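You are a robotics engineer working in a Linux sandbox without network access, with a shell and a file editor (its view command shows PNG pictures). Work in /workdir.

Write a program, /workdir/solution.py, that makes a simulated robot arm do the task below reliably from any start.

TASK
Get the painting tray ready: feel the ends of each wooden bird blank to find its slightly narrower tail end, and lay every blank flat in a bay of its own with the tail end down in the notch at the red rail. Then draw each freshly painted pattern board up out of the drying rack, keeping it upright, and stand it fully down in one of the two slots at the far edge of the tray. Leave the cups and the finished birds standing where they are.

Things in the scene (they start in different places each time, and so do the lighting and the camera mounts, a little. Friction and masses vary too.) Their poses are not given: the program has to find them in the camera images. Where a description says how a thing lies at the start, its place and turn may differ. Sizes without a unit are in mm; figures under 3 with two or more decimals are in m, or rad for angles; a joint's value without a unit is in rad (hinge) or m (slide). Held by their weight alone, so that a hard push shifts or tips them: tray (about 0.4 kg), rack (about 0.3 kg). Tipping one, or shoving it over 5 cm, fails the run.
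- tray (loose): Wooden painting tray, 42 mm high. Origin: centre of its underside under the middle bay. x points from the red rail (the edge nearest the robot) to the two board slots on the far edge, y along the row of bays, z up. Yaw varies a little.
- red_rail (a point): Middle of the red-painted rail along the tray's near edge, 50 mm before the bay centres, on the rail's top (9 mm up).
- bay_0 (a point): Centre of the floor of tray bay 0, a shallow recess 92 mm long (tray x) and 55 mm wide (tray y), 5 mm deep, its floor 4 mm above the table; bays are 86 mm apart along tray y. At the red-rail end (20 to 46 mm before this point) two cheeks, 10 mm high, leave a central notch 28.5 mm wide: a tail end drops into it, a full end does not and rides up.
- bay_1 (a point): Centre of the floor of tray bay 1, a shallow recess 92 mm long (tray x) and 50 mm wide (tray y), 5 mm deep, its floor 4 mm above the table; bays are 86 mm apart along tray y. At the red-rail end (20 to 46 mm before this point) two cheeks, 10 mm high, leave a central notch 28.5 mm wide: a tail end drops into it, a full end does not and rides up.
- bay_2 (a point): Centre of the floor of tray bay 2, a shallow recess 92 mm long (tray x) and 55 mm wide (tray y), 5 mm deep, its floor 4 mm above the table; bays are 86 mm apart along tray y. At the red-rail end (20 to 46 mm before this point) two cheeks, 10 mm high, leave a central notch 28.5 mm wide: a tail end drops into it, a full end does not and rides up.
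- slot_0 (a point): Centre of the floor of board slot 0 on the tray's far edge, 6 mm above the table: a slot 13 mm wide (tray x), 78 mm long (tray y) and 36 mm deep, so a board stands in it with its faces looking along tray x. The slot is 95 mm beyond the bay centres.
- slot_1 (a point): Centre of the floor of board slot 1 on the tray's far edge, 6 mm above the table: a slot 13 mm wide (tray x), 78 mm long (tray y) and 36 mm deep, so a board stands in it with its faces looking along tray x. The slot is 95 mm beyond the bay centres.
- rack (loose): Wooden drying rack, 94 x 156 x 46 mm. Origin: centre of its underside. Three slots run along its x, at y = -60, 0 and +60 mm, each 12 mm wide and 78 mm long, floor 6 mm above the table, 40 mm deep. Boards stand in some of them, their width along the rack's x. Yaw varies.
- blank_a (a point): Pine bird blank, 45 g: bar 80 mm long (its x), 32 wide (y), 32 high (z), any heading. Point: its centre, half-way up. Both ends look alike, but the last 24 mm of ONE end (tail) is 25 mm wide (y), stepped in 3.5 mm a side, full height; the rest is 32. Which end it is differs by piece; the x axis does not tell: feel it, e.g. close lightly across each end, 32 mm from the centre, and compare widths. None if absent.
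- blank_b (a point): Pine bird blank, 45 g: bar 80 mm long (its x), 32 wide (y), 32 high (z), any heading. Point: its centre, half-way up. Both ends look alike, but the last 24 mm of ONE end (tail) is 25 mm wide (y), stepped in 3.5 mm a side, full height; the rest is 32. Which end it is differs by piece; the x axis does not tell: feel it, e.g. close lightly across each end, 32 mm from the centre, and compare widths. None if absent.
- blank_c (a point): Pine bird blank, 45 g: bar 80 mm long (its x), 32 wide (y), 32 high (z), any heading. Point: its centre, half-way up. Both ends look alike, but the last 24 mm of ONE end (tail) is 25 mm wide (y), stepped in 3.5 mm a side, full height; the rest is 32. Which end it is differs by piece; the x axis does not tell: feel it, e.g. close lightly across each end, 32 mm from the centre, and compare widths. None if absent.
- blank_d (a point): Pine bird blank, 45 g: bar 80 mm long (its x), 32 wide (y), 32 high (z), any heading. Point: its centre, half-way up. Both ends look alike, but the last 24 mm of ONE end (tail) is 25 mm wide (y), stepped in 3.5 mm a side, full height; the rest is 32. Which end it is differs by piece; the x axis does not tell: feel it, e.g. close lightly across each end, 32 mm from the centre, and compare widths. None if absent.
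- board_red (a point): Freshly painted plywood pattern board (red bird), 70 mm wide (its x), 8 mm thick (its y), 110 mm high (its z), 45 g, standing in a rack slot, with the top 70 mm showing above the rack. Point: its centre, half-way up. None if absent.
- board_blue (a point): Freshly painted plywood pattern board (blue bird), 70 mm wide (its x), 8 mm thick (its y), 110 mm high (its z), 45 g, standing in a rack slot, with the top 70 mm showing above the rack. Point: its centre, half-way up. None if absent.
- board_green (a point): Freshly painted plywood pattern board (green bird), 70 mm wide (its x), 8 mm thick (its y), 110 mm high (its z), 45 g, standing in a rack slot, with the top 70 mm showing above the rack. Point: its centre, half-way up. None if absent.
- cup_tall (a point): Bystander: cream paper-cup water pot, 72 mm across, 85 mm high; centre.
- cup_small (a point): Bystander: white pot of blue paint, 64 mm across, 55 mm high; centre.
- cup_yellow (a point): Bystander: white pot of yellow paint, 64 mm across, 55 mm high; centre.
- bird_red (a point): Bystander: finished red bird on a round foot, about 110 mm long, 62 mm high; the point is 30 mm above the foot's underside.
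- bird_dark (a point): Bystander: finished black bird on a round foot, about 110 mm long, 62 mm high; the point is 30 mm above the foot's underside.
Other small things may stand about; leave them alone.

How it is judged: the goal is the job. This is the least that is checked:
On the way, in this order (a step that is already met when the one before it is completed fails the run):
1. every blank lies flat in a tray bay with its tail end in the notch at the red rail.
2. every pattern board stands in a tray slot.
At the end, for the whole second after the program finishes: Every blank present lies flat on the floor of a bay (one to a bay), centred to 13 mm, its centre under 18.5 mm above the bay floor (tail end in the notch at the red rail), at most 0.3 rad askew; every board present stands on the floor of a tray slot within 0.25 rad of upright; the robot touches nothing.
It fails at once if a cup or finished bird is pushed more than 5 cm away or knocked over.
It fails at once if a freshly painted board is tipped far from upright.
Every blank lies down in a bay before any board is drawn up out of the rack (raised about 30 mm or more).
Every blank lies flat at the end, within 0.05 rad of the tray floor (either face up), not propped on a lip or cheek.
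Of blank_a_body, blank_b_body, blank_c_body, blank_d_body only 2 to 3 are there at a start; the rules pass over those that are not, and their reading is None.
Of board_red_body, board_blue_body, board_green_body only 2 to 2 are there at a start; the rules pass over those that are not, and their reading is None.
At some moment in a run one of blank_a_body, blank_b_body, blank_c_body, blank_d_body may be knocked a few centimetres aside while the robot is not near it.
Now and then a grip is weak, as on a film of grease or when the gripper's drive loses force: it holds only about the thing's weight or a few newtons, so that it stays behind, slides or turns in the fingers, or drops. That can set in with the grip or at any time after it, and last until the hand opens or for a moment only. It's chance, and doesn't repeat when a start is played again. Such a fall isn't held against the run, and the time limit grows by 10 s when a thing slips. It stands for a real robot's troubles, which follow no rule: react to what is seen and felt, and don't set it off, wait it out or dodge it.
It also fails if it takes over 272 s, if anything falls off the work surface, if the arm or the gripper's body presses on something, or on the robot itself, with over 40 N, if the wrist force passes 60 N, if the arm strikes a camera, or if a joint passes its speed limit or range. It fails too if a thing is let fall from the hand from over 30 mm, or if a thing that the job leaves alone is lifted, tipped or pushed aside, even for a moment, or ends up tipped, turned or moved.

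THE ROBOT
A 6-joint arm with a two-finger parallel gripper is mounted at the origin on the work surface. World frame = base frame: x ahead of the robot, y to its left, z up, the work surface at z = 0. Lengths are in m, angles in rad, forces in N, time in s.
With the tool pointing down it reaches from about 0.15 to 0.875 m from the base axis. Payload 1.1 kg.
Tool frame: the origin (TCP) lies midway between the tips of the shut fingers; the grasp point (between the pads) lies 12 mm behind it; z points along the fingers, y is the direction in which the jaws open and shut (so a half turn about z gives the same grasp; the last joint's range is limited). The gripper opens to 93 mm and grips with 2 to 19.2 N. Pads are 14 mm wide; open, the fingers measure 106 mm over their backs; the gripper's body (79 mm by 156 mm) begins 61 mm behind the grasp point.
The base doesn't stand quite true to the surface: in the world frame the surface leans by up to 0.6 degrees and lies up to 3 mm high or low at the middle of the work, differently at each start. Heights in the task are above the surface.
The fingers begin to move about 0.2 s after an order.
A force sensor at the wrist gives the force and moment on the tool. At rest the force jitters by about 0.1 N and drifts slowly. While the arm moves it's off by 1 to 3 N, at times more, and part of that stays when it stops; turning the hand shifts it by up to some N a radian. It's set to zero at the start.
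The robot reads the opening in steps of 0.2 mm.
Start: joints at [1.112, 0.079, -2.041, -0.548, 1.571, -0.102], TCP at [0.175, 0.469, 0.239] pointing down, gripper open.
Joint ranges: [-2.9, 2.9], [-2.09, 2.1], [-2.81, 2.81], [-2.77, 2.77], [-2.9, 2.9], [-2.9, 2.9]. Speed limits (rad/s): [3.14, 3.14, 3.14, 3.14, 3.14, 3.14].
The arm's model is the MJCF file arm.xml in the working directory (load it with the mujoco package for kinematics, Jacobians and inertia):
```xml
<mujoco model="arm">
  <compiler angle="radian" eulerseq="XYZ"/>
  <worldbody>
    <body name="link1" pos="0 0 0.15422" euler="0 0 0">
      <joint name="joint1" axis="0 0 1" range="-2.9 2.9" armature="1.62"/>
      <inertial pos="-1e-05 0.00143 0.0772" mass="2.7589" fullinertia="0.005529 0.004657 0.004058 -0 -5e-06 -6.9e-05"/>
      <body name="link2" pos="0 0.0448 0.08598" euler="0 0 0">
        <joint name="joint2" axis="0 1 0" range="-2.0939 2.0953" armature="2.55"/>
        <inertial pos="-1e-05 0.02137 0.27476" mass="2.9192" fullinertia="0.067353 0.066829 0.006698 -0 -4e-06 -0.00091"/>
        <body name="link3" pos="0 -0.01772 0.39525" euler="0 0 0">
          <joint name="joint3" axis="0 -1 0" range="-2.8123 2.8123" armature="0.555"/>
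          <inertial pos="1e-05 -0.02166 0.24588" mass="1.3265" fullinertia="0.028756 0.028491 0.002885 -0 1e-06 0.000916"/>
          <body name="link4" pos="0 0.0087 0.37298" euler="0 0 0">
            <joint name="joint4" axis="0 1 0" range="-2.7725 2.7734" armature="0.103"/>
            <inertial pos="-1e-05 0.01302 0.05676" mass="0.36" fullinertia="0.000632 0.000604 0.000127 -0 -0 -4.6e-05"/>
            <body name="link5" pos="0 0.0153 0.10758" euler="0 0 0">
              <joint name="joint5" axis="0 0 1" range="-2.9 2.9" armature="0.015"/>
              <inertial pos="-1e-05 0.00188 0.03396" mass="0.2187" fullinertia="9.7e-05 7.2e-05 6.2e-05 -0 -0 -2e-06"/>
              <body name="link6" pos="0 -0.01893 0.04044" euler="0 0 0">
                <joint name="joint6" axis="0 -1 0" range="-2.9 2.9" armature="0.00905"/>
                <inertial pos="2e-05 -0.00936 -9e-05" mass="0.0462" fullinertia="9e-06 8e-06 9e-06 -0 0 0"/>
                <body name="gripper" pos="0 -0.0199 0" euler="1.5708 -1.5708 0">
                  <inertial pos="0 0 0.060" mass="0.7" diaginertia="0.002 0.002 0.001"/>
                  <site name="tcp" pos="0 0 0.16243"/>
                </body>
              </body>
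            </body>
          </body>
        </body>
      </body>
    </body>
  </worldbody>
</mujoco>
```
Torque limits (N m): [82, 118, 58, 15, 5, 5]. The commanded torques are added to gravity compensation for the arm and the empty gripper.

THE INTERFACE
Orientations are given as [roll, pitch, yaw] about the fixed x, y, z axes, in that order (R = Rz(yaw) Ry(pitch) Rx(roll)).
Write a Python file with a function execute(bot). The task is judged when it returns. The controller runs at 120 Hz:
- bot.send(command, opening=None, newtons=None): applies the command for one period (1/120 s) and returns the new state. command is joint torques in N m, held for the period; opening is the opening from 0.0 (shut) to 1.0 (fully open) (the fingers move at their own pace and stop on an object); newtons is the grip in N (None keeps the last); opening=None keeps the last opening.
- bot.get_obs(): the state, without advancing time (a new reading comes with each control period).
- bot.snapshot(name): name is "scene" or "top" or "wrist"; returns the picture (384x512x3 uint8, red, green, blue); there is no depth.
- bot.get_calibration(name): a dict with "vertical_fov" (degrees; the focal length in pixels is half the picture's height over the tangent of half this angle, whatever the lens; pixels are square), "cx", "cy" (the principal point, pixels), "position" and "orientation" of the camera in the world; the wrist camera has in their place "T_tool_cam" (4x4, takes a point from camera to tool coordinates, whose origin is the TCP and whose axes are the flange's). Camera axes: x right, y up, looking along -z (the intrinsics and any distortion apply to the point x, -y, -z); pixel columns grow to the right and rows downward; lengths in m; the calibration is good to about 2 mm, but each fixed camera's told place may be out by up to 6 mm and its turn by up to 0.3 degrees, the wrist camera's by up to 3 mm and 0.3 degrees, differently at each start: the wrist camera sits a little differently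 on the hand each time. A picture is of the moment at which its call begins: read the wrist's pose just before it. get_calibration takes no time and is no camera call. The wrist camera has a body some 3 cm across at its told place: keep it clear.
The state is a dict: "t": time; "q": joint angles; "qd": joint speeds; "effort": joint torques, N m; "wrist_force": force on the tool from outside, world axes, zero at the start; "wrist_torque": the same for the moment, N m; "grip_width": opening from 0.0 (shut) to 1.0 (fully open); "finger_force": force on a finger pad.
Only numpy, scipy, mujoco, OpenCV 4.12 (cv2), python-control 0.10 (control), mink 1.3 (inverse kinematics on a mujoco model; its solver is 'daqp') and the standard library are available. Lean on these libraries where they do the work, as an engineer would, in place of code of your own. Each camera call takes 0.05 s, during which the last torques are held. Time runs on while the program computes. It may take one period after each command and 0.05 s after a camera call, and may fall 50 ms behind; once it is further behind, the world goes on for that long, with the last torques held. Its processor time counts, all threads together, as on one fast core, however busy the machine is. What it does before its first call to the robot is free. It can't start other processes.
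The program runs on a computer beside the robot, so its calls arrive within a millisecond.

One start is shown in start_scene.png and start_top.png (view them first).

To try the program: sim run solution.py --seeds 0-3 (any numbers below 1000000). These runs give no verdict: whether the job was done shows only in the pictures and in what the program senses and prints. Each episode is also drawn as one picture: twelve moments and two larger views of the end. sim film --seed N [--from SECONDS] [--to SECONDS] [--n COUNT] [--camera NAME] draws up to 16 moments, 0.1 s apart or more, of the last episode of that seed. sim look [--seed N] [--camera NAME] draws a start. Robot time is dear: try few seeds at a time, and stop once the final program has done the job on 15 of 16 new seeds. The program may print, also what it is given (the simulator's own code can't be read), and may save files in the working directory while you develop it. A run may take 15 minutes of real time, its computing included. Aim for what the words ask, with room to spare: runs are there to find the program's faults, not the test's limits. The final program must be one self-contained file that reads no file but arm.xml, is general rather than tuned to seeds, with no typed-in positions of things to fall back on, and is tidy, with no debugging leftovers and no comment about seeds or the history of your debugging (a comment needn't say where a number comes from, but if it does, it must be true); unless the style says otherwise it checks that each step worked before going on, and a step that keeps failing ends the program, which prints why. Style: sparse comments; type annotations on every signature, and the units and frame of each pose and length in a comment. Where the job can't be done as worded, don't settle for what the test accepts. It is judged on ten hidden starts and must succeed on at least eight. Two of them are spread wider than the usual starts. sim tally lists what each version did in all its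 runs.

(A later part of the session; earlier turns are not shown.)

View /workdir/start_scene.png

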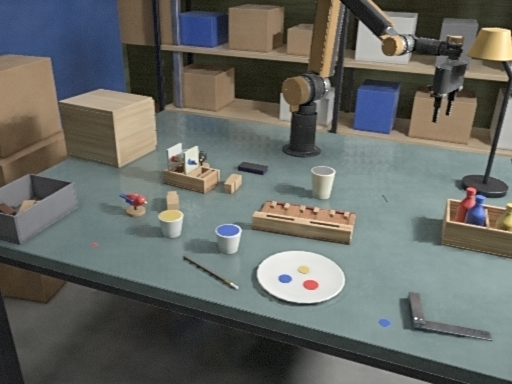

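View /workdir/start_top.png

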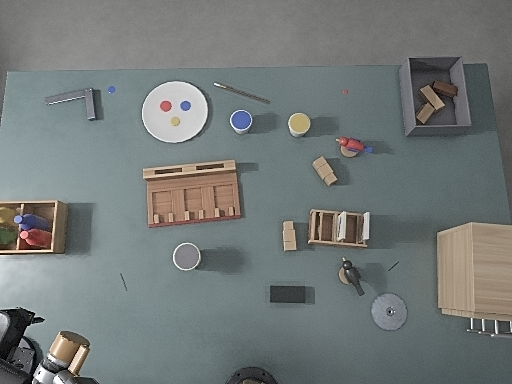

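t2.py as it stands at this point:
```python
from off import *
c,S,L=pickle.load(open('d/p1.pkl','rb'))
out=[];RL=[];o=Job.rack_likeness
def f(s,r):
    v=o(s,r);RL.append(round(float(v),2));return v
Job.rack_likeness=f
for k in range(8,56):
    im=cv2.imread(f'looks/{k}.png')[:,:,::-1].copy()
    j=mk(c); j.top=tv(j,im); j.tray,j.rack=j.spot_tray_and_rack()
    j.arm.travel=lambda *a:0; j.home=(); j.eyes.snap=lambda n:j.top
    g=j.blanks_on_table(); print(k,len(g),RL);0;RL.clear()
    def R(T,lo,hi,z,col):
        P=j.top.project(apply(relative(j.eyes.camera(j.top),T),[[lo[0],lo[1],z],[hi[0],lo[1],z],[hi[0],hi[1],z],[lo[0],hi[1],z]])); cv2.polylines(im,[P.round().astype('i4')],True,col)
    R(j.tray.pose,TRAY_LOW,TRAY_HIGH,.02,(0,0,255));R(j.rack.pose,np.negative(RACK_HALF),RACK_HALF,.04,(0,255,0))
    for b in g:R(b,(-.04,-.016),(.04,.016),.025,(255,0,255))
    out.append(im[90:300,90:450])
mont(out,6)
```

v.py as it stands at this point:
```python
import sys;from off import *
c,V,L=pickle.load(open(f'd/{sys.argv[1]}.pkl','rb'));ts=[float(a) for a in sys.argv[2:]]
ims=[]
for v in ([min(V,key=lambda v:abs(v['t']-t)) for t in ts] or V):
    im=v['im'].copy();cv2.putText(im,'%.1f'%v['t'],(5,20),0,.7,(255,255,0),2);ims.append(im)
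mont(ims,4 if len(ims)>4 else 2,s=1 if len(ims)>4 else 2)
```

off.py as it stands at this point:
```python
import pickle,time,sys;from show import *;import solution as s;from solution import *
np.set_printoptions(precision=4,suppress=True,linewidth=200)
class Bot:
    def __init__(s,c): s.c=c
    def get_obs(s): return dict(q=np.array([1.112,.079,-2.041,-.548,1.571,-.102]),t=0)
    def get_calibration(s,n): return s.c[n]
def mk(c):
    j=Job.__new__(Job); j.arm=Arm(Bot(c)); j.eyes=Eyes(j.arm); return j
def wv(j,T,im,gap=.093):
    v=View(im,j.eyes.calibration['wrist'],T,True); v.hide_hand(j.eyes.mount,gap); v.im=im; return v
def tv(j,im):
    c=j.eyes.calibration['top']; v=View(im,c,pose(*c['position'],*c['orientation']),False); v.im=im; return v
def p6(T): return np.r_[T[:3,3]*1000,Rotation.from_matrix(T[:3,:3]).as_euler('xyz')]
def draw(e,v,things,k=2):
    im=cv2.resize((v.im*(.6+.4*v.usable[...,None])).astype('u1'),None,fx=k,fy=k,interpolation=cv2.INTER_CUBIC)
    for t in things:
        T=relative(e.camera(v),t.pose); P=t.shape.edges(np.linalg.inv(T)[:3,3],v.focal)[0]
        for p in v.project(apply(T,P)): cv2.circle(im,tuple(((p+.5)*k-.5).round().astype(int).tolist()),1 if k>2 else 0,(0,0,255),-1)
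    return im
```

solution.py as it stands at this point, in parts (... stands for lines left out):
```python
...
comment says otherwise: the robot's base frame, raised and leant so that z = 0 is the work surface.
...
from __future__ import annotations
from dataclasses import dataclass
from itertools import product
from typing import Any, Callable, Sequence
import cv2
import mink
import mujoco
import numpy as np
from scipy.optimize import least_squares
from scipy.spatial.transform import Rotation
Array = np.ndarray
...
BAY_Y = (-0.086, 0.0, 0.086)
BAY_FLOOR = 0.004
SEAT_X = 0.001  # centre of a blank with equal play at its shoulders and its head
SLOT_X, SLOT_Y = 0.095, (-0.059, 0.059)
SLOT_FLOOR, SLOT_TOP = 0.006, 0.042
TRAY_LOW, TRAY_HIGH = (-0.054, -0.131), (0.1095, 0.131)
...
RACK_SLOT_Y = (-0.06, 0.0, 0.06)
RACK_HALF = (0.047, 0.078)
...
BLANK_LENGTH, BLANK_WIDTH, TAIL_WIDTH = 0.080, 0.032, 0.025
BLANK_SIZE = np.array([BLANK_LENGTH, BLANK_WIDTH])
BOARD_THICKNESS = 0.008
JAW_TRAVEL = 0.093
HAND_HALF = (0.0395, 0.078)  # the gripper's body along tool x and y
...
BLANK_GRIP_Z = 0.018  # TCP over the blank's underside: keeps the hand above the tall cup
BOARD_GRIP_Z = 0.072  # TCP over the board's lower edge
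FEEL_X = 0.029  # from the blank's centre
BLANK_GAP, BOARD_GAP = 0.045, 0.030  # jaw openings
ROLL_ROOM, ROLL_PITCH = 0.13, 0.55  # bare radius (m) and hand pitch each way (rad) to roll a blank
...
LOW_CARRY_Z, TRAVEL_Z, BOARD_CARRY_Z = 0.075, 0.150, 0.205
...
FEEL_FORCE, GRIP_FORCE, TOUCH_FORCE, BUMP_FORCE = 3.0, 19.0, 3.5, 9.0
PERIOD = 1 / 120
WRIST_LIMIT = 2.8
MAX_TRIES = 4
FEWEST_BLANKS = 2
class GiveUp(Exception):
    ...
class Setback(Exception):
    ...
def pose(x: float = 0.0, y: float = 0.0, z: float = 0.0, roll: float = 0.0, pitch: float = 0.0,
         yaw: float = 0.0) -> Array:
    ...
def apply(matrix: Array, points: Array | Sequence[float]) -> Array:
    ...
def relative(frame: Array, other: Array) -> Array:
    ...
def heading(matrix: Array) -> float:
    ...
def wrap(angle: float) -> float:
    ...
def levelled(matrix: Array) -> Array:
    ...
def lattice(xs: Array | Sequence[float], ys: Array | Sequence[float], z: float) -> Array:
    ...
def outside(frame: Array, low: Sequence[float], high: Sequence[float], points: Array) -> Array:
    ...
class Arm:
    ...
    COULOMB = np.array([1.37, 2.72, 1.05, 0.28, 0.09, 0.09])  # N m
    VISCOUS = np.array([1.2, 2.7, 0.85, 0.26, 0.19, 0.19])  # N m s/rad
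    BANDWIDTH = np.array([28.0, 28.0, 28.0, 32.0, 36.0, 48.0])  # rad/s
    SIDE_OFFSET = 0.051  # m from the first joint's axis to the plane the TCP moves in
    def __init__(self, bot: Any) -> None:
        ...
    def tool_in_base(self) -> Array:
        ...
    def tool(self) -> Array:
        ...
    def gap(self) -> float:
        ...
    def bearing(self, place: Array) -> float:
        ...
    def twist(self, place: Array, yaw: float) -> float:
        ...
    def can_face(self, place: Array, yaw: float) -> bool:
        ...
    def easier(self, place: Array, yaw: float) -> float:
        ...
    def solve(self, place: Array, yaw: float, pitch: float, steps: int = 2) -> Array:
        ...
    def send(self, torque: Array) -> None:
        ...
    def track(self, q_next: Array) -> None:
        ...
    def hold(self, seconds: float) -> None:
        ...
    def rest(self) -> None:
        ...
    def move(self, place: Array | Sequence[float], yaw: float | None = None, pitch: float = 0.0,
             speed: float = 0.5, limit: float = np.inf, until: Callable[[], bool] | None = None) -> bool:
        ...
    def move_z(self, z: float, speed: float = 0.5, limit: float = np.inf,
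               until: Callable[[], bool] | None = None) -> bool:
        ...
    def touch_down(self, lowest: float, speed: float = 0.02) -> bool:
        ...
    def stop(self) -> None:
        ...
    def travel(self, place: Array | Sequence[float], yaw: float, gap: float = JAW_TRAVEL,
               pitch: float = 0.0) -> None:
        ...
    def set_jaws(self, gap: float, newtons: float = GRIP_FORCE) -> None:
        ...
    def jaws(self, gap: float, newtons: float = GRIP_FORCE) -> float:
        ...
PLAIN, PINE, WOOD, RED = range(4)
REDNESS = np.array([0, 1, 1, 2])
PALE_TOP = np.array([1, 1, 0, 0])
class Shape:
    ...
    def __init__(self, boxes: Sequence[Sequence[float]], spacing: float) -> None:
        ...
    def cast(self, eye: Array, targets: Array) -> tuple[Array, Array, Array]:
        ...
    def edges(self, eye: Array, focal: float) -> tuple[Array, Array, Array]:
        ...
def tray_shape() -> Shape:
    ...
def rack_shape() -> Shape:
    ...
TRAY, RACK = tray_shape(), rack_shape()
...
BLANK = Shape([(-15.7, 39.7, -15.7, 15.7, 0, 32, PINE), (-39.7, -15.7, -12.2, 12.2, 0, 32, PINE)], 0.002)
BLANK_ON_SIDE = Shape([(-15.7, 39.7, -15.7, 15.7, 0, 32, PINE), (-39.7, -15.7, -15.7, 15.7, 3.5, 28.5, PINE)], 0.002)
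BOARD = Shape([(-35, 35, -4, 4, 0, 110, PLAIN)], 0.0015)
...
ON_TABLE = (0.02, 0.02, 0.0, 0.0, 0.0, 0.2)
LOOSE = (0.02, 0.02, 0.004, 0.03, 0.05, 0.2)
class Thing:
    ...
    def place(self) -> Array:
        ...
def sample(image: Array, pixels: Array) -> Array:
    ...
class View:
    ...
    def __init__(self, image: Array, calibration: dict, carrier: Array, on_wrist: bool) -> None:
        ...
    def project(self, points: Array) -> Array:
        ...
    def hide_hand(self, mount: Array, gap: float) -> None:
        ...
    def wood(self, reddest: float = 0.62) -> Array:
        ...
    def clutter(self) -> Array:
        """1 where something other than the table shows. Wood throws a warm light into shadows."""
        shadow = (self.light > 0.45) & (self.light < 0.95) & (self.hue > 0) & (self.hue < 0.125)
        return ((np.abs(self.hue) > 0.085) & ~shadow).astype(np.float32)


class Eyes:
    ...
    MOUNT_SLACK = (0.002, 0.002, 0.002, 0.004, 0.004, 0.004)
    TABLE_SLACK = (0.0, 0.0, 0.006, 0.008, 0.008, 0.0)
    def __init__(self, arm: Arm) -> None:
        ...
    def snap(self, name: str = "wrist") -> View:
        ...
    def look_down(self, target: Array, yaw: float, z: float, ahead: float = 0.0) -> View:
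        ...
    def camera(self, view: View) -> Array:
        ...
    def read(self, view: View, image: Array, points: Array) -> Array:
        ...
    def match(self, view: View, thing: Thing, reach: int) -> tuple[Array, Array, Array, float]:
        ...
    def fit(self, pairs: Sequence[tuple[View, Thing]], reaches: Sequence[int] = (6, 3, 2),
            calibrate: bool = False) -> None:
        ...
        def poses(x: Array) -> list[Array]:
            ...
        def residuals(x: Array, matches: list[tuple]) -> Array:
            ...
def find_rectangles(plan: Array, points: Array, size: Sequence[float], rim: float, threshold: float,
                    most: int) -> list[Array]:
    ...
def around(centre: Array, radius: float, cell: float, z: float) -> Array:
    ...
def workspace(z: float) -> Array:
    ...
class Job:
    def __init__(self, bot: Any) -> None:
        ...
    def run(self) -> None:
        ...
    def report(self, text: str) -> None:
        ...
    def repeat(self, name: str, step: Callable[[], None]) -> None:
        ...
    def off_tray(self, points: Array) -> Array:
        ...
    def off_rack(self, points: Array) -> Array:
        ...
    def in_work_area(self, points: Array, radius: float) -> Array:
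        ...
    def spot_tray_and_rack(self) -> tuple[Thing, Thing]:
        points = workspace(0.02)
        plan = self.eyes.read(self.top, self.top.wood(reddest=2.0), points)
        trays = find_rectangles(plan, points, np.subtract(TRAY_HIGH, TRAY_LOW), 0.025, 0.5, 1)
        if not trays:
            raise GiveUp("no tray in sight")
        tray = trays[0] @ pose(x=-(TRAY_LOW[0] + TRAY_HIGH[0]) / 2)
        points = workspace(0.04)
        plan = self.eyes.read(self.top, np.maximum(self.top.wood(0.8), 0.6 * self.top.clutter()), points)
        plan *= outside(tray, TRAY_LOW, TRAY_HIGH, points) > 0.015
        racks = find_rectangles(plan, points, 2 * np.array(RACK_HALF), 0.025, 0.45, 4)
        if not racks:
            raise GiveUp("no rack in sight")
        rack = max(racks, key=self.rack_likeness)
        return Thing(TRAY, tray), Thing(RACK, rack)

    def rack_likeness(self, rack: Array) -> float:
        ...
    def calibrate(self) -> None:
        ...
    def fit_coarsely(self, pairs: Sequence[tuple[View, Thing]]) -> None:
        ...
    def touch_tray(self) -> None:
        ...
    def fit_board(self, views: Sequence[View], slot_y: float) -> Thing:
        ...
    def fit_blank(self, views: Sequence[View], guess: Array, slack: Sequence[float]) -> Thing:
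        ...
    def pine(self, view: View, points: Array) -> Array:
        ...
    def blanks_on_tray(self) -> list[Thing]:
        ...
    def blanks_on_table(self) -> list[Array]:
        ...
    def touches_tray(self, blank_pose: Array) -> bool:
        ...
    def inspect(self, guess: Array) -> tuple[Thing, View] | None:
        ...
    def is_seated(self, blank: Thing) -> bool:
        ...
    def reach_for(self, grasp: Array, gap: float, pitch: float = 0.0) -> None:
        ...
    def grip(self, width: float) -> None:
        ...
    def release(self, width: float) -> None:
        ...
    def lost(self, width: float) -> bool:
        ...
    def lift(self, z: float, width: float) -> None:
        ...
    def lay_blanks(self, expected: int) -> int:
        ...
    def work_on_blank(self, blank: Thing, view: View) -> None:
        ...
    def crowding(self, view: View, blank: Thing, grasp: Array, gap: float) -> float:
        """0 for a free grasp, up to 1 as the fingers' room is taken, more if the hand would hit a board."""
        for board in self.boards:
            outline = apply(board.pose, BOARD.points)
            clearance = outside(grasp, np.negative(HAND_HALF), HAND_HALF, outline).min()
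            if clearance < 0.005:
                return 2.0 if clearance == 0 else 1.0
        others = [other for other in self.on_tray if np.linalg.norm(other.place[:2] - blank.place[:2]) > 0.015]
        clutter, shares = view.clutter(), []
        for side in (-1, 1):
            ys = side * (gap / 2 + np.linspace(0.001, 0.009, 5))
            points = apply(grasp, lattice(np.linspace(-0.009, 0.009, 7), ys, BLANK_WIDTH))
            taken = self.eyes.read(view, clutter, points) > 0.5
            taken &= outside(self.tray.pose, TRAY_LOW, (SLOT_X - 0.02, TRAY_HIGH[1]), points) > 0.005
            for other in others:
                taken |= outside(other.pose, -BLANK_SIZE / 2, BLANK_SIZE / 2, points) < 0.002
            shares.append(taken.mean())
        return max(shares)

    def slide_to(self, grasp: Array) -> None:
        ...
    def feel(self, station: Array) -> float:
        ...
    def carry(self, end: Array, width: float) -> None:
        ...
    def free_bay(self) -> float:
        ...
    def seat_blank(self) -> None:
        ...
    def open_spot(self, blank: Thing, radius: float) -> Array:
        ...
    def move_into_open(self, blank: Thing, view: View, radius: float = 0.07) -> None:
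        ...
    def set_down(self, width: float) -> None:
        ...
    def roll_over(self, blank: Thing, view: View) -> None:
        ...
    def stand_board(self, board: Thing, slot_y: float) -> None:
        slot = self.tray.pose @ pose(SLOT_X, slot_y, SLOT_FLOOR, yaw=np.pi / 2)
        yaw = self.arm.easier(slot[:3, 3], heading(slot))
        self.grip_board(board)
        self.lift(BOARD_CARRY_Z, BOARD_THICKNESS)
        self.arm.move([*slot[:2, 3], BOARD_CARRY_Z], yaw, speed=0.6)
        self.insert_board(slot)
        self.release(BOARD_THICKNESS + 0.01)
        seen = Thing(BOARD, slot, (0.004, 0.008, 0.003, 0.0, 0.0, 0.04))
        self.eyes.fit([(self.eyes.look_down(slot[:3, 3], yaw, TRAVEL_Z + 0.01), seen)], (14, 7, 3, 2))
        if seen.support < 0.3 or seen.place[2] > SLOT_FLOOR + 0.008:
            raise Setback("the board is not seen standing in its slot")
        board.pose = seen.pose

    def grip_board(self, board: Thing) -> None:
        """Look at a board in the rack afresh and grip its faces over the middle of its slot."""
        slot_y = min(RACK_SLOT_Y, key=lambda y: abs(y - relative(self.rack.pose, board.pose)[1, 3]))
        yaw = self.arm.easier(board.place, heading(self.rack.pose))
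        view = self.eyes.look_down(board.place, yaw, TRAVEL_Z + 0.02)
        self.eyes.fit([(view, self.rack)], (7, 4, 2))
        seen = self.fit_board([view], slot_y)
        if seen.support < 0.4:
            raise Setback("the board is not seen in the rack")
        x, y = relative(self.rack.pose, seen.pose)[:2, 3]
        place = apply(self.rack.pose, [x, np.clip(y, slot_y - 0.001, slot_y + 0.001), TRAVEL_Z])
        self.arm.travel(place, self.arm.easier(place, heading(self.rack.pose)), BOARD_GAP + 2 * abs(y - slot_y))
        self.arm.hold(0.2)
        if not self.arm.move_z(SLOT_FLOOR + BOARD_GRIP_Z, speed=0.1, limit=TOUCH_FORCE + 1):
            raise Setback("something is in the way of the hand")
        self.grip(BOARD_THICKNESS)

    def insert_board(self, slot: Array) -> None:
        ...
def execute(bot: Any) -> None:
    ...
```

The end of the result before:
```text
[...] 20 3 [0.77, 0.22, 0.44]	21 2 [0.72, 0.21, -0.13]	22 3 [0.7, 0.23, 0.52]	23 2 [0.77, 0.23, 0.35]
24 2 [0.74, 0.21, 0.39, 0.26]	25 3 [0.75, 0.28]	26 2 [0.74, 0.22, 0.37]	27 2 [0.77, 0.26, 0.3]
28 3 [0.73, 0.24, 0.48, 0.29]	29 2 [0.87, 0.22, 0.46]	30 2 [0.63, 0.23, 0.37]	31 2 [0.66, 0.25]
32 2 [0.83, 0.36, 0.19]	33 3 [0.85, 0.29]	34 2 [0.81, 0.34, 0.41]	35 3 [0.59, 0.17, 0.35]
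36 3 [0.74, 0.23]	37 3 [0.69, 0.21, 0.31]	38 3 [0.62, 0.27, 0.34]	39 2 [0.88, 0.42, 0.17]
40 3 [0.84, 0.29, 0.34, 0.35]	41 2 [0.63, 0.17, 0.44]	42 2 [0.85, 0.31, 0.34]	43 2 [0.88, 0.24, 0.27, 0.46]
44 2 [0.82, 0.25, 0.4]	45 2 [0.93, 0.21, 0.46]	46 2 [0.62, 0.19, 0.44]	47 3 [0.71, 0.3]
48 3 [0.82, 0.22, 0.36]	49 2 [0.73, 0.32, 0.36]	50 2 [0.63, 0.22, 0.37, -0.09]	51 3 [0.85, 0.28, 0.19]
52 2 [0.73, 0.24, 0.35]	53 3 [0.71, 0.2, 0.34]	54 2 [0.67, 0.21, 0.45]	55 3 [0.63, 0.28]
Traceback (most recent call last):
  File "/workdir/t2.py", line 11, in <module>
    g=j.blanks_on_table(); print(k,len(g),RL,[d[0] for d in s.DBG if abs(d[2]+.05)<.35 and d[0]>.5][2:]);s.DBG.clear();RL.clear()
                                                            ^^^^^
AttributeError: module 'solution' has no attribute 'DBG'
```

```bash
cd /workdir; python - <<'E'
s=open('solution.py').read()
s=s.replace("""        \"\"\"1 where something other than the table shows. Wood throws a warm light into shadows.\"\"\"
        shadow = (self.light > 0.45) & (self.light < 0.95) & (self.hue > 0) & (self.hue < 0.125)
        return ((np.abs(self.hue) > 0.085) & ~shadow).astype(np.float32)""","""        \"\"\"1 where something other than the table shows.\"\"\"
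        return (np.abs(self.hue) > 0.085).astype(np.float32)

    def warm_shadow(self) -> Array:
        \"\"\"Where the table may merely be in shadow and tinted by wood close by.\"\"\"
        return (self.light > 0.45) & (self.light < 0.95) & (self.hue > 0) & (self.hue < 0.125)""")
s=s.replace("clutter, shares = view.clutter(), []","clutter, shares = view.clutter() * ~view.warm_shadow(), []")
s=s.replace("""        racks = find_rectangles(plan, points, 2 * np.array(RACK_HALF), 0.025, 0.45, 4)
""","""        racks = [rack for rack in find_rectangles(plan, points, 2 * np.array(RACK_HALF), 0.025, 0.45, 5)
                 if np.hypot(*rack[:2, 3]) < 0.85]
""")
open('solution.py','w').write(s)
E
python t2.py | cut -c1-30 | paste - - - - - -; for s in 1 11 43; do sim run dev.py --seeds $s; grep -v '^    \[' $(ls -t d/*.txt | head -1) | grep -v ' tray \[.*hue'; done; sim tally
```

```text
8 3 [0.84, 0.24, 0.28]	9 2 [0.8, 0.24]	10 3 [0.77, 0.23]	11 3 [0.39, 0.23]	12 2 [0.24, 0.76]	13 3 [0.79, 0.24]
14 2 [0.72, 0.21]	15 2 [0.65, 0.18]	16 2 [0.68, 0.22]	17 3 [0.69, 0.24]	18 2 [0.74, 0.19]	19 2 [0.66, 0.24]
20 3 [0.77, 0.21]	21 2 [0.71, 0.17]	22 3 [0.63, 0.22]	23 2 [0.77, 0.21]	24 2 [0.71, 0.19, 0.25]	25 3 [0.75, 0.24]
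26 2 [0.74, 0.21]	27 2 [0.76, 0.25, 0.27]	28 3 [0.67, 0.22, 0.26]	29 2 [0.82, 0.2]	30 2 [0.62, 0.21]	31 2 [0.65, 0.21]
32 2 [0.77, 0.16]	33 3 [0.26, 0.85]	34 2 [0.73, 0.28]	35 3 [0.59, 0.13]	36 3 [0.74, 0.19]	37 3 [0.67, 0.19]
38 3 [0.6, 0.27]	39 2 [0.88, 0.12]	40 3 [0.84, 0.24, 0.31]	41 2 [0.59, 0.15]	42 2 [0.85, 0.26]	43 2 [0.88, 0.21, 0.27]
44 2 [0.81, 0.22]	45 2 [0.93, 0.2]	46 2 [0.61, 0.17]	47 3 [0.71, 0.27]	48 3 [0.82, 0.21]	49 2 [0.71, 0.28]
50 2 [0.62, 0.2, -0.18]	51 3 [0.85, 0.27]	52 2 [0.71, 0.21]	53 3 [0.7, 0.18]	54 2 [0.63, 0.18]	55 3 [0.63, 0.24]
seed 1: ran (108.65 s, 3.17 s of it while the program computed)
  peaks (forces smoothed over 0.04 s; joint_speed as a share of its limit): {'wrist_N': 5.56, 'joint_speed': 0.7}
  printed:
    tag 292297
    26 s: a blank's ends feel 24.8 and 31.9 mm wide
    47 s: a blank's ends feel 24.8 and 31.9 mm wide
    68 s: a blank's ends feel 24.8 and 31.9 mm wide
    Done: 3 blanks laid, 2 boards stood.
seed 1 drawn, picture: /workdir/pics/film_7_1.png
1 run
13.7 touch True [547.74 245.16  41.67]
13.7 board [  0.3  -60.11] 0.85
13.7 board [ 0.07 -0.1 ] 0.91
13.7 board [ 2.24 57.77] 0.19
13.7 cal tray [453.3  232.11   0.     0.     0.     7.79] 0.79 rack [ 546.5  -253.63    0.      0.      0.     23.08] 0.66 
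   mount [ 1.67  0.2  -0.46  0.11 -0.09 -0.01] table [-0.    0.    4.76  0.02  0.55  0.  ] [(array([ 0.07, -0.1 ]), 0.91), (array([  0.3 , -60.11]), 0.85)]
18.2 table [420.  36.  24.] [675. -90.  78.] [ 417. -186.   54.]
20.4 inspect (array([422.59,  29.66,   0.  ,   0.  ,   0.  ,  25.57]), 0.85, True)
27.8 lift 0.15
31.1 touch True [443.94 317.97  21.75]
35.5 table [675. -90.  78.] [ 417. -186.   54.]
38.9 inspect (array([ 681.56,  -96.3 ,    0.  ,    0.  ,    0.  , -103.43]), 0.93, True)
48.8 lift 0.15
52.4 touch True [455.46 232.64  21.57]
56.7 table [ 417. -186.   54.]
59.9 inspect (array([ 423.84, -191.85,    0.  ,    0.  ,    0.  , -124.4 ]), 0.92, True)
69.8 lift 0.15
73.2 touch True [467.38 147.44  21.86]
77.6 table
81.0 board [ 0.07 -0.35] 0.94
84.9 lift 0.205
88.6 touch False [540.3  303.83  83.82]
89.0 touch True [540.75 304.09  77.53]
90.9 stood [95.79 59.4   3.15  0.    0.   90.09] 0.91
93.2 board [  0.2  -59.97] 0.84
97.1 lift 0.205
100.6 touch False [556.35 186.93  83.82]
101.1 touch True [556.78 187.17  77.61]
102.9 stood [ 95.85 -60.93 -10.     0.     0.    90.04] 0.85
107.2 table
seed 11: ran (137.98 s, 4.31 s of it while the program computed)
  peaks (forces smoothed over 0.04 s; joint_speed as a share of its limit): {'wrist_N': 5.12, 'joint_speed': 0.71}
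  printed:
    tag 289212
    28 s: a blank's ends feel 24.8 and 31.9 mm wide
    40 s: moving a blank into the open
    62 s: a blank's ends feel 24.8 and 31.9 mm wide
    74 s: moving a blank into the open
    97 s: a blank's ends feel 24.8 and 31.9 mm wide
    Done: 3 blanks laid, 2 boards stood.
seed 11 drawn, picture: /workdir/pics/film_8_11.png
1 run
14.0 touch True [507.8  305.62  43.06]
14.0 board [ -1.38 -59.91] 0.33
14.0 board [-0.14  0.54] 0.90
14.0 board [-0.12 60.36] 0.90
14.0 cal tray [413.45 319.     0.     0.     0.    -8.2 ] 0.79 rack [ 530.59 -278.12    0.      0.      0.     10.05] 0.70 
   mount [-0.62  1.2   1.28  0.05  0.2   0.01] table [-0.    0.   -5.42 -0.13 -0.24  0.  ] [(array([-0.12, 60.36]), 0.9), (array([-0.14,  0.54]), 0.9)]
18.4 table [450.  75. -84.] [576. -72. -18.] [ 501. -153.    6.]
20.3 inspect (array([457.25,  74.93,   0.  ,   0.  ,   0.  ,  92.71]), 0.91, True)
29.8 lift 0.075
33.2 touch True [427.78 404.5   21.52]
37.4 table [624. -54. -18.] [ 501. -153.    6.]
40.2 inspect (array([632.29, -53.58,   0.  ,   0.  ,   0.  , 160.37]), 0.91, True)
43.9 lift 0.075
46.4 touch True [633.18 -54.07  17.91]
51.5 table [624. -54.  84.] [ 501. -153.    6.]
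54.2 inspect (array([633.25, -54.08,   0.  ,   0.  ,   0.  ,  80.6 ]), 0.89, True)
63.7 lift 0.075
66.9 touch True [415.82 319.41  21.54]
71.0 table [ 501. -153.    6.]
73.9 inspect (array([ 507.59, -153.8 ,    0.  ,    0.  ,    0.  ,    7.25]), 0.9, True)
73.9 crowd 2.00
73.9 crowd 2.00
73.9 crowd 2.00
73.9 crowd 2.00
73.9 crowd 2.00
73.9 crowd 2.00
73.9 crowd 2.00
73.9 crowd 2.00
78.9 lift 0.15
81.8 touch True [498.53 -93.31  17.88]
86.8 table [492. -93.  78.]
89.4 inspect (array([498.62, -93.1 ,   0.  ,   0.  ,   0.  ,  73.52]), 0.91, True)
99.2 lift 0.15
103.0 touch True [403.68 234.02  21.55]
107.1 table
110.3 board [-0.06 60.48] 0.79
114.2 lift 0.205
117.9 touch False [516.78 364.29  83.83]
118.4 touch True [517.25 364.45  77.47]
120.2 stood [ 95.54  55.44 -17.43   0.     0.    89.8 ] 0.90
122.7 board [-0.12 -0.12] 0.89
126.5 lift 0.205
130.1 touch False [500.27 247.39  83.84]
130.6 touch True [500.71 247.53  77.56]
132.4 stood [ 95.67 -58.52   3.58   0.     0.    89.88] 0.90
136.5 table
seed 43: ran (107.28 s, 3.2 s of it while the program computed)
  peaks (forces smoothed over 0.04 s; joint_speed as a share of its limit): {'wrist_N': 5.56, 'joint_speed': 0.7}
  printed:
    tag 275904
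    27 s: a blank's ends feel 24.8 and 31.9 mm wide
    40 s: moving a blank into the open
    62 s: a blank's ends feel 24.8 and 31.9 mm wide
    78 s: standing a board: the grip gave way while lifting
    Done: 2 blanks laid, 2 boards stood.
      WEAK 77.44-77.92 F 3.4 gap 8.0 z 78
seed 43 drawn, picture: /workdir/pics/film_9_43.png
1 run
13.8 touch True [659.04 188.74  40.91]
13.8 board [ -2.25 -60.19] 0.84
13.8 board [-1.3  -0.87] 0.37
13.8 board [ 0.34 59.81] 0.90
13.8 cal tray [564.24 179.27   0.     0.     0.     5.67] 0.78 rack [ 564.95 -286.96    0.      0.      0.     10.81] 0.59 
   mount [ 0.08 -2.46 -1.34 -0.1   0.1   0.02] table [ 0.   -0.    1.19 -0.16 -0.12 -0.  ] [(array([ 0.34, 59.81]), 0.9), (array([ -2.25, -60.19]), 0.84)]
18.8 table [693. -18.  36.] [432.  84.  42.]
21.8 inspect (array([695.64, -22.33,   0.  ,   0.  ,   0.  ,  32.56]), 0.95, True)
29.2 lift 0.15
32.5 touch True [558.07 265.08  21.68]
37.5 table [480.  66.  42.]
39.8 inspect (array([ 483.2 ,   64.59,    4.  ,    0.16,    0.05, -137.86]), 0.9, True)
39.8 crowd 0.06
39.8 crowd 0.06
39.8 crowd 0.06
39.8 crowd 0.03
43.5 lift 0.075
46.5 touch True [450.32  65.98  21.87]
52.1 table [447.  69. -84.]
54.1 inspect (array([450.26,  66.09,   0.  ,   0.  ,   0.  ,  91.74]), 0.91, True)
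63.6 lift 0.075
66.3 touch True [566.53 179.5   21.88]
71.1 table
74.4 board [ 0.37 59.73] 0.93
77.9 touch False [ 553.93 -228.41   78.04]
79.6 board [ 0.42 60.21] 0.95
83.4 lift 0.205
86.9 touch False [654.02 247.42  83.83]
87.4 touch True [654.46 247.58  77.85]
89.2 stood [95.33 59.24  3.35  0.    0.   89.61] 0.90
91.5 board [ -2.28 -59.97] 0.89
95.4 lift 0.205
98.8 touch False [665.72 130.04  83.81]
99.3 touch True [666.23 130.08  77.85]
101.1 stood [ 95.64 -58.76   3.16   0.     0.    90.03] 0.84
105.8 table
version 1, p0.py: 1 runs, on seeds 0; peak wrist force 0 N, highest fall 0 mm, largest shift of a thing to be left alone 0 mm
version 2, p1.py: 1 runs, on seeds 0; peak wrist force 4 N, highest fall 0 mm, largest shift of a thing to be left alone 0 mm
version 3, dev.py: 1 runs, on seeds 0; peak wrist force 5 N, highest fall 79 mm, largest shift of a thing to be left alone 0 mm
version 4, dev.py: 3 runs, on seeds 0-2; peak wrist force 6 N, highest fall 0 mm, largest shift of a thing to be left alone 0 mm
version 5, dev.py: 3 runs, on seeds 1,11,43; peak wrist force 6 N, highest fall 0 mm, largest shift of a thing to be left alone 0 mm
The program as it stands hasn't run.
```

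```bash
cd /workdir; python - <<'E'
s=open('solution.py').read()
s=s.replace("(0.004, 0.008, 0.003, 0.0, 0.0, 0.04)","(0.002, 0.008, 0.0, 0.0, 0.0, 0.04)").replace("if seen.support < 0.3 or seen.place[2] > SLOT_FLOOR + 0.008:","if seen.support < 0.4:")
open('solution.py','w').write(s)
E
cat > inject.py <<'E'
_st=dict(roll=1,askew=1)
_w=S.Job.work_on_blank;_s=S.Job.seat_blank
def w(self,b,v):
    if _st['roll']:
        if np.linalg.norm(self.open_spot(b,S.ROLL_ROOM)[:2]-b.place[:2])<=.02: _st['roll']=0
        return self.roll_over(b,v)
    return _w(self,b,v)
def sb(self):
    if _st['askew']:
        _st['askew']=0
        self.carry(self.tray.pose@S.pose(-.012,-.055,0,yaw=.6),.032); self.arm.move_z(.045); self.arm.touch_down(.02); self.release(.032); return
    return _s(self)
S.Job.work_on_blank=w;S.Job.seat_blank=sb
E
sim run dev.py --seeds 12; cat $(ls -t d/*.txt | head -1); mv inject.py inject_.py
```

```text
seed 12: ran (192.33 s, 5.11 s of it while the program computed)
  peaks (forces smoothed over 0.04 s; joint_speed as a share of its limit): {'wrist_N': 5.92, 'joint_speed': 0.72}
  printed:
    tag 283101
    22 s: moving a blank into the open
    37 s: rolling a blank off its side
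    59 s: a blank's ends feel 31.9 and 31.9 mm wide
    59 s: rolling a blank off its side
    65 s: laying a blank: the grip gave way while lifting
    78 s: a blank's ends feel 31.9 and 31.9 mm wide
    78 s: rolling a blank off its side
    100 s: a blank's ends feel 25.1 and 31.9 mm wide
    111 s: moving a blank into the open
    131 s: a blank's ends feel 24.8 and 31.9 mm wide
    150 s: a blank's ends feel 24.8 and 31.9 mm wide
    Done: 2 blanks laid, 2 boards stood.
      WEAK 63.85-63.93 F 4.2 gap 79.8 z 24
      WEAK 84.12-84.22 F 5.1 gap 79.8 z 40
seed 12 drawn, picture: /workdir/pics/film_10_12.png
1 run
14.7 touch True [643.05 237.64  40.3 ]
14.7 board [ -0.63 -57.92] 0.25
14.7 board [ 1.45 -0.01] 0.80
14.7 board [-2.29 59.58] 0.87
14.7 cal tray [548.11 246.81   0.     0.     0.    -5.61] 0.78 rack [ 601.23 -375.09    0.      0.      0.      8.37] 0.53 
   mount [-0.49 -1.4  -1.95  0.05 -0.18 -0.02] table [ 0.   -0.01  0.21 -0.31 -0.16  0.  ] [(array([-2.29, 59.58]), 0.87), (array([ 1.45, -0.01]), 0.8)]
17.7 tray [549.38 247.06  -5.49] 0.82 hue 0.42
19.6 table [558. -66.  12.] [ 648. -159.  -24.]
22.4 inspect (array([ 559.76,  -69.53,    0.  ,    0.  ,    0.  , -163.49]), 0.9, True)
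26.1 lift 0.075
29.2 touch True [531.64 -27.12  17.94]
32.3 tray [549.41 247.09  -5.48] 0.78 hue 0.42
34.2 table [528. -21.  78.] [ 648. -159.  -24.]
37.1 inspect (array([532.01, -26.85,   0.  ,   0.  ,   0.  ,  81.37]), 0.92, True)
41.6 lift 0.04
45.5 touch True [532.19 -26.9   20.01]
49.0 tray [549.42 247.05  -5.49] 0.82 hue 0.42
50.9 table [534. -24.  78.] [ 648. -159.  -24.]
53.8 inspect (array([537.65, -27.7 ,   0.  ,   0.  ,   0.  ,  80.66]), 0.91, False)
64.4 touch True [538.27 -27.94  17.13]
67.9 tray [549.4  247.04  -5.48] 0.77 hue 0.42
69.8 table [534. -24.  78.] [ 648. -159.  -24.]
72.7 inspect (array([537.64, -27.72,   0.  ,   0.  ,   0.  ,  80.45]), 0.93, False)
82.9 lift 0.04
86.7 touch True [537.88 -27.71  21.57]
90.2 tray [549.42 247.06  -5.49] 0.83 hue 0.42
92.2 table [540. -24.  78.] [ 648. -159.  -24.]
95.0 inspect (array([541.84, -28.34,   0.  ,   0.  ,   0.  ,  79.26]), 0.88, True)
102.1 lift 0.075
104.3 touch True [532.61 193.79  31.73]
106.9 tray [549.43 247.01  -5.49] 0.75 hue 0.42 
    [-11.86 -54.11  12.52   0.9    6.98  34.75] 0.70 True False
108.9 table [ 645. -159.  -24.]
111.0 inspect (array([532.38, 193.48,  14.91,   0.05,   7.39,  29.36]), 0.91, True)
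114.8 lift 0.15
117.8 touch True [411.75 186.26  22.2 ]
121.5 tray [549.41 247.01  -5.49] 0.81 hue 0.42
123.4 table [408. 195. -78.] [ 648. -159.  -24.]
125.4 inspect (array([411.28, 188.93,   0.  ,   0.  ,   0.  , 107.84]), 0.94, True)
132.8 lift 0.15
136.6 touch True [558.93 332.65  22.54]
139.4 tray [549.41 247.05  -5.49] 0.77 hue 0.42 
    [ 2.24 86.57  3.8   0.66  0.74  0.25] 0.53 True True
141.4 table [ 645. -159.  -24.]
144.5 inspect (array([ 647.85, -162.95,    0.  ,    0.  ,    0.  ,  -27.31]), 0.91, True)
152.0 lift 0.15
155.7 touch True [550.77 246.9   21.9 ]
158.3 tray [549.43 247.06  -5.49] 0.79 hue 0.42 
    [ 2.22  0.2   5.39  0.06  1.04 -0.08] 0.67 True True 
    [ 0.55 86.54  5.03  1.06  4.15  0.87] 0.59 True True
160.3 table
164.0 board [-2.39 59.59] 0.88
167.8 lift 0.205
171.7 touch False [649.68 296.59  83.82]
172.1 touch True [650.03 296.94  78.7 ]
173.9 stood [95.3  59.22  6.    0.    0.   90.14] 0.87
176.5 board [ 1.4  -0.23] 0.88
180.4 lift 0.205
184.1 touch False [638.35 179.17  83.82]
184.5 touch True [638.74 179.34  78.59]
186.3 stood [ 95.32 -58.9    6.     0.     0.    90.03] 0.80
188.7 tray [549.42 247.03  -5.5 ] 0.59 hue 0.43 
    [ 1.71  0.11  4.75 -0.12  0.9  -0.31] 0.63 True True 
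    [ 2.08 86.86  4.39  1.4   1.23  0.3 ] 0.57 True True
190.8 table
```

```bash
cd /workdir; python v.py 283101 14 53.8 95 106.9 111 121.4 158.2 188.6; python -c "
import pickle,numpy as np
np.set_printoptions(precision=2,suppress=True,linewidth=200)
c,V,L=pickle.load(open('d/283101.pkl','rb'))
for a,b in ((63.5,64.2),(83.9,84.5)):
  for r in L[(L[:,0]>a)&(L[:,0]<b)][::4]: print('%.2f'%r[0],r[7:10],'%.1f %.1f'%(r[10]*1e3,r[11]),r[14]*1e3)"; sim tally | tail -2
```

View /workdir/m.png

View /workdir/pics/film_10_12.png

```text
63.51 [-0.38  0.37  0.15] 79.8 19.0 13.999999999999998
63.54 [-0.41  0.37  0.19] 79.8 19.0 13.999999999999998
63.58 [-0.43  0.29  0.23] 79.8 19.0 13.999999999999998
63.61 [-0.39  0.33  0.2 ] 79.8 19.0 13.999999999999998
63.64 [-0.3   0.29  0.24] 79.8 19.0 13.999999999999998
63.67 [-0.26  0.44  0.33] 79.8 19.0 13.999999999999998
63.71 [-0.31  0.31  0.3 ] 79.8 19.0 13.999999999999998
63.74 [-0.24  0.38  0.03] 79.8 19.0 14.132282021604937
63.77 [-0.23  0.17 -0.96] 79.8 19.0 15.397295770779351
63.81 [-0.12  0.14 -1.47] 79.8 19.0 18.43319048322156
63.84 [ 0.53  0.26 -0.92] 79.8 14.2 23.012104552469133
63.88 [0.21 0.58 3.55] 79.8 4.9 25.301472767940822
63.91 [0.16 0.35 1.82] 79.8 3.4 25.05342443918566
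63.94 [ 0.01  0.23 -0.13] 79.8 19.0 24.326091565822125
63.98 [-0.14  0.67 -0.4 ] 79.8 19.0 23.13062030005042
64.01 [-0.41  0.82 -0.73] 79.8 19.0 21.656495229273848
64.04 [-0.33  0.63 -0.92] 79.8 19.0 20.182370158497275
64.08 [-0.35  0.62 -0.99] 79.8 19.0 18.98689889272557
64.11 [-0.33  0.59 -0.81] 79.8 19.0 18.259566019362026
64.14 [-0.26  0.51 -0.54] 79.8 19.0 18.01151769060687
64.17 [-0.22  0.38 -0.35] 79.8 19.0 18.0
83.91 [-0.55  0.54 -0.42] 79.8 19.0 40.0
83.94 [-0.68  0.7  -0.43] 79.8 19.0 40.0
83.97 [-0.27  0.56 -0.65] 79.8 19.0 40.0
84.01 [-0.17  0.68 -0.81] 79.8 19.0 40.0
84.04 [-0.45  0.08 -0.39] 79.8 19.0 40.0
84.08 [-0.1  -0.23 -0.14] 79.8 19.0 40.0
84.11 [-0.33  0.14 -0.43] 79.8 19.0 40.0
84.14 [-0.33  0.33 -0.35] 79.8 6.8 40.0
84.17 [-0.21  0.03 -0.51] 79.8 4.9 40.0
84.21 [-0.42 -0.06 -0.97] 79.8 4.5 40.0
84.24 [-0.56  0.12 -0.82] 79.8 19.0 40.0
84.28 [-0.76  0.15 -0.62] 79.8 19.0 40.0
84.31 [-0.48  0.48 -0.48] 79.8 19.0 40.0
84.34 [-0.3   0.81 -0.51] 79.8 19.0 40.0
84.38 [ 0.05  0.52 -0.18] 79.8 19.0 40.0
84.41 [-0.04  0.36 -0.4 ] 79.8 19.0 40.0
84.44 [-0.17  0.58 -0.69] 79.8 19.0 40.0
84.47 [-0.66  0.71 -0.61] 79.8 19.0 40.0
version 5, dev.py: 4 runs, on seeds 1,11-12,43; peak wrist force 6 N, highest fall 0 mm, largest shift of a thing to be left alone 2 mm
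The program as it stands hasn't run.
```

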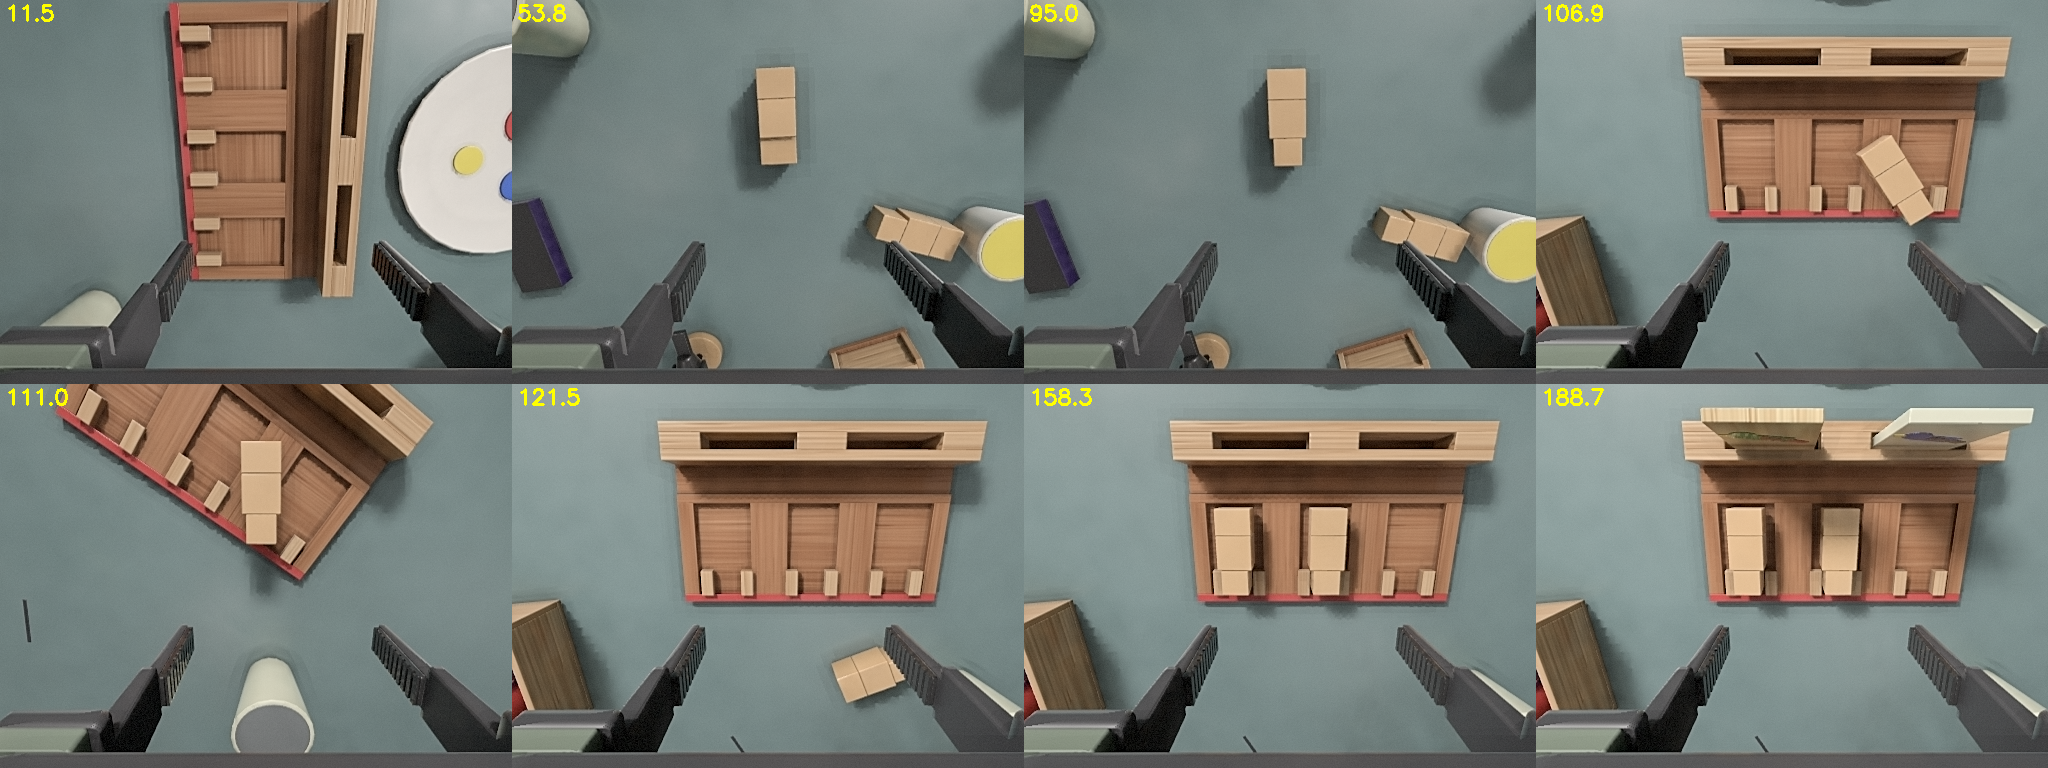

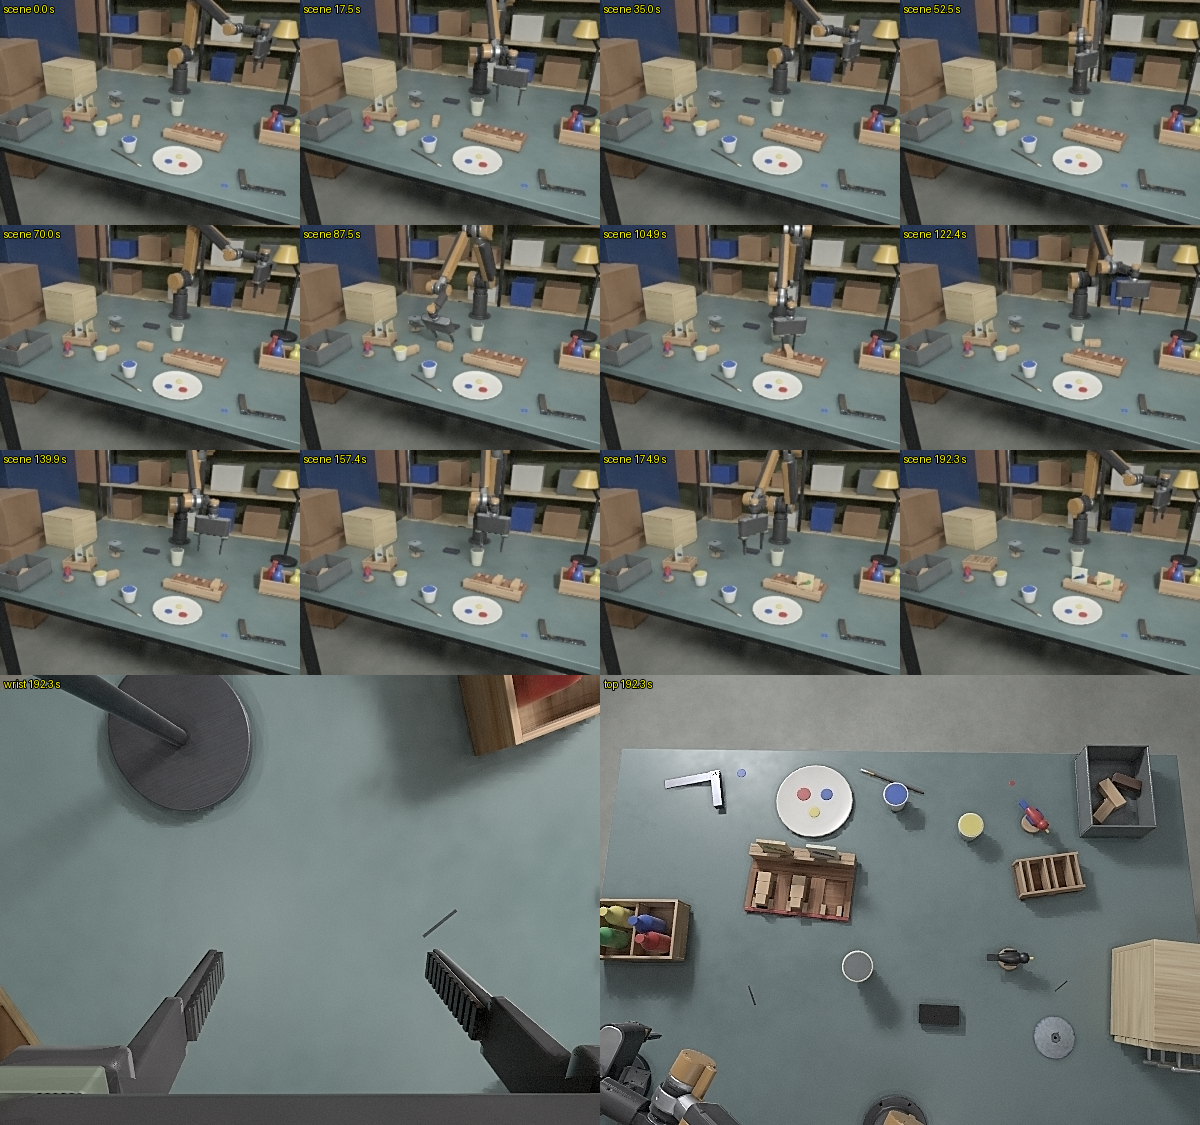

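```bash
cd /workdir; cat > t5.py <<'E'
from off import *
c,V,L=pickle.load(open('d/283101.pkl','rb'))
for v in V:
    if not v['w']:
        im=v['im'].astype(float);m=(im[...,1]-im[...,2]>45)&(abs(im[...,0]-im[...,1])<30);m[:,:280]=0;m[:,345:]=0;m[160:]=0
        print(round(v['t']),np.argwhere(m).mean(0).round(2),m.sum())
import glob
for f in ['283101','289212','292297','275904']:
    c,V,L=pickle.load(open(f'd/{f}.pkl','rb'));j=mk(c)
    i=max(k for k,v in enumerate(V) if not v['w']);j.eyes.mount=V[i]['mount'];j.arm.table=V[i]['table']
    j.top=tv(j,V[0]['im']);j.tray,j.rack=j.spot_tray_and_rack();vs=[wv(j,v['T'],v['im']) for v in V[i-2:i]]
    j.eyes.fit([(v,j.tray) for v in vs],(20,10,5,3,2))
    for y in BAY_Y:
        g=j.tray.pose@pose(.001,y,.004);T=[Thing(sh,g@pose(yaw=t),LOOSE) for sh in (BLANK,BLANK_ON_SIDE) for t in (0,np.pi)]
        for t in T:j.eyes.fit([(v,t) for v in vs])
        print(f,y,[round(float(t.support),2) for t in T])
E
python t5.py
```

```text
0 [122. 321.] 247
20 [122.   320.96] 246
34 [122. 321.] 247
51 [122.   320.96] 246
70 [122.   320.96] 246
92 [122.   320.96] 246
109 [122.   320.96] 248
123 [122.   320.96] 246
141 [122.   321.03] 248
160 [121.5  321.15] 246
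191 [121.55 321.11] 250
283101 -0.086 [0.21, 0.26, 0.35, 0.38]
283101 0.0 [0.63, 0.38, 0.48, 0.52]
283101 0.086 [0.57, 0.3, 0.5, 0.47]
289212 -0.086 [0.61, 0.4, 0.43, 0.49]
289212 0.0 [0.57, 0.27, 0.56, 0.42]
289212 0.086 [0.61, 0.32, 0.48, 0.48]
292297 -0.086 [0.58, 0.3, 0.5, 0.47]
292297 0.0 [0.57, 0.37, 0.49, 0.45]
292297 0.086 [0.61, 0.39, 0.53, 0.5]
275904 -0.086 [0.29, 0.21, 0.3, 0.26]
275904 0.0 [0.64, 0.35, 0.5, 0.51]
275904 0.086 [0.61, 0.38, 0.56, 0.55]
```

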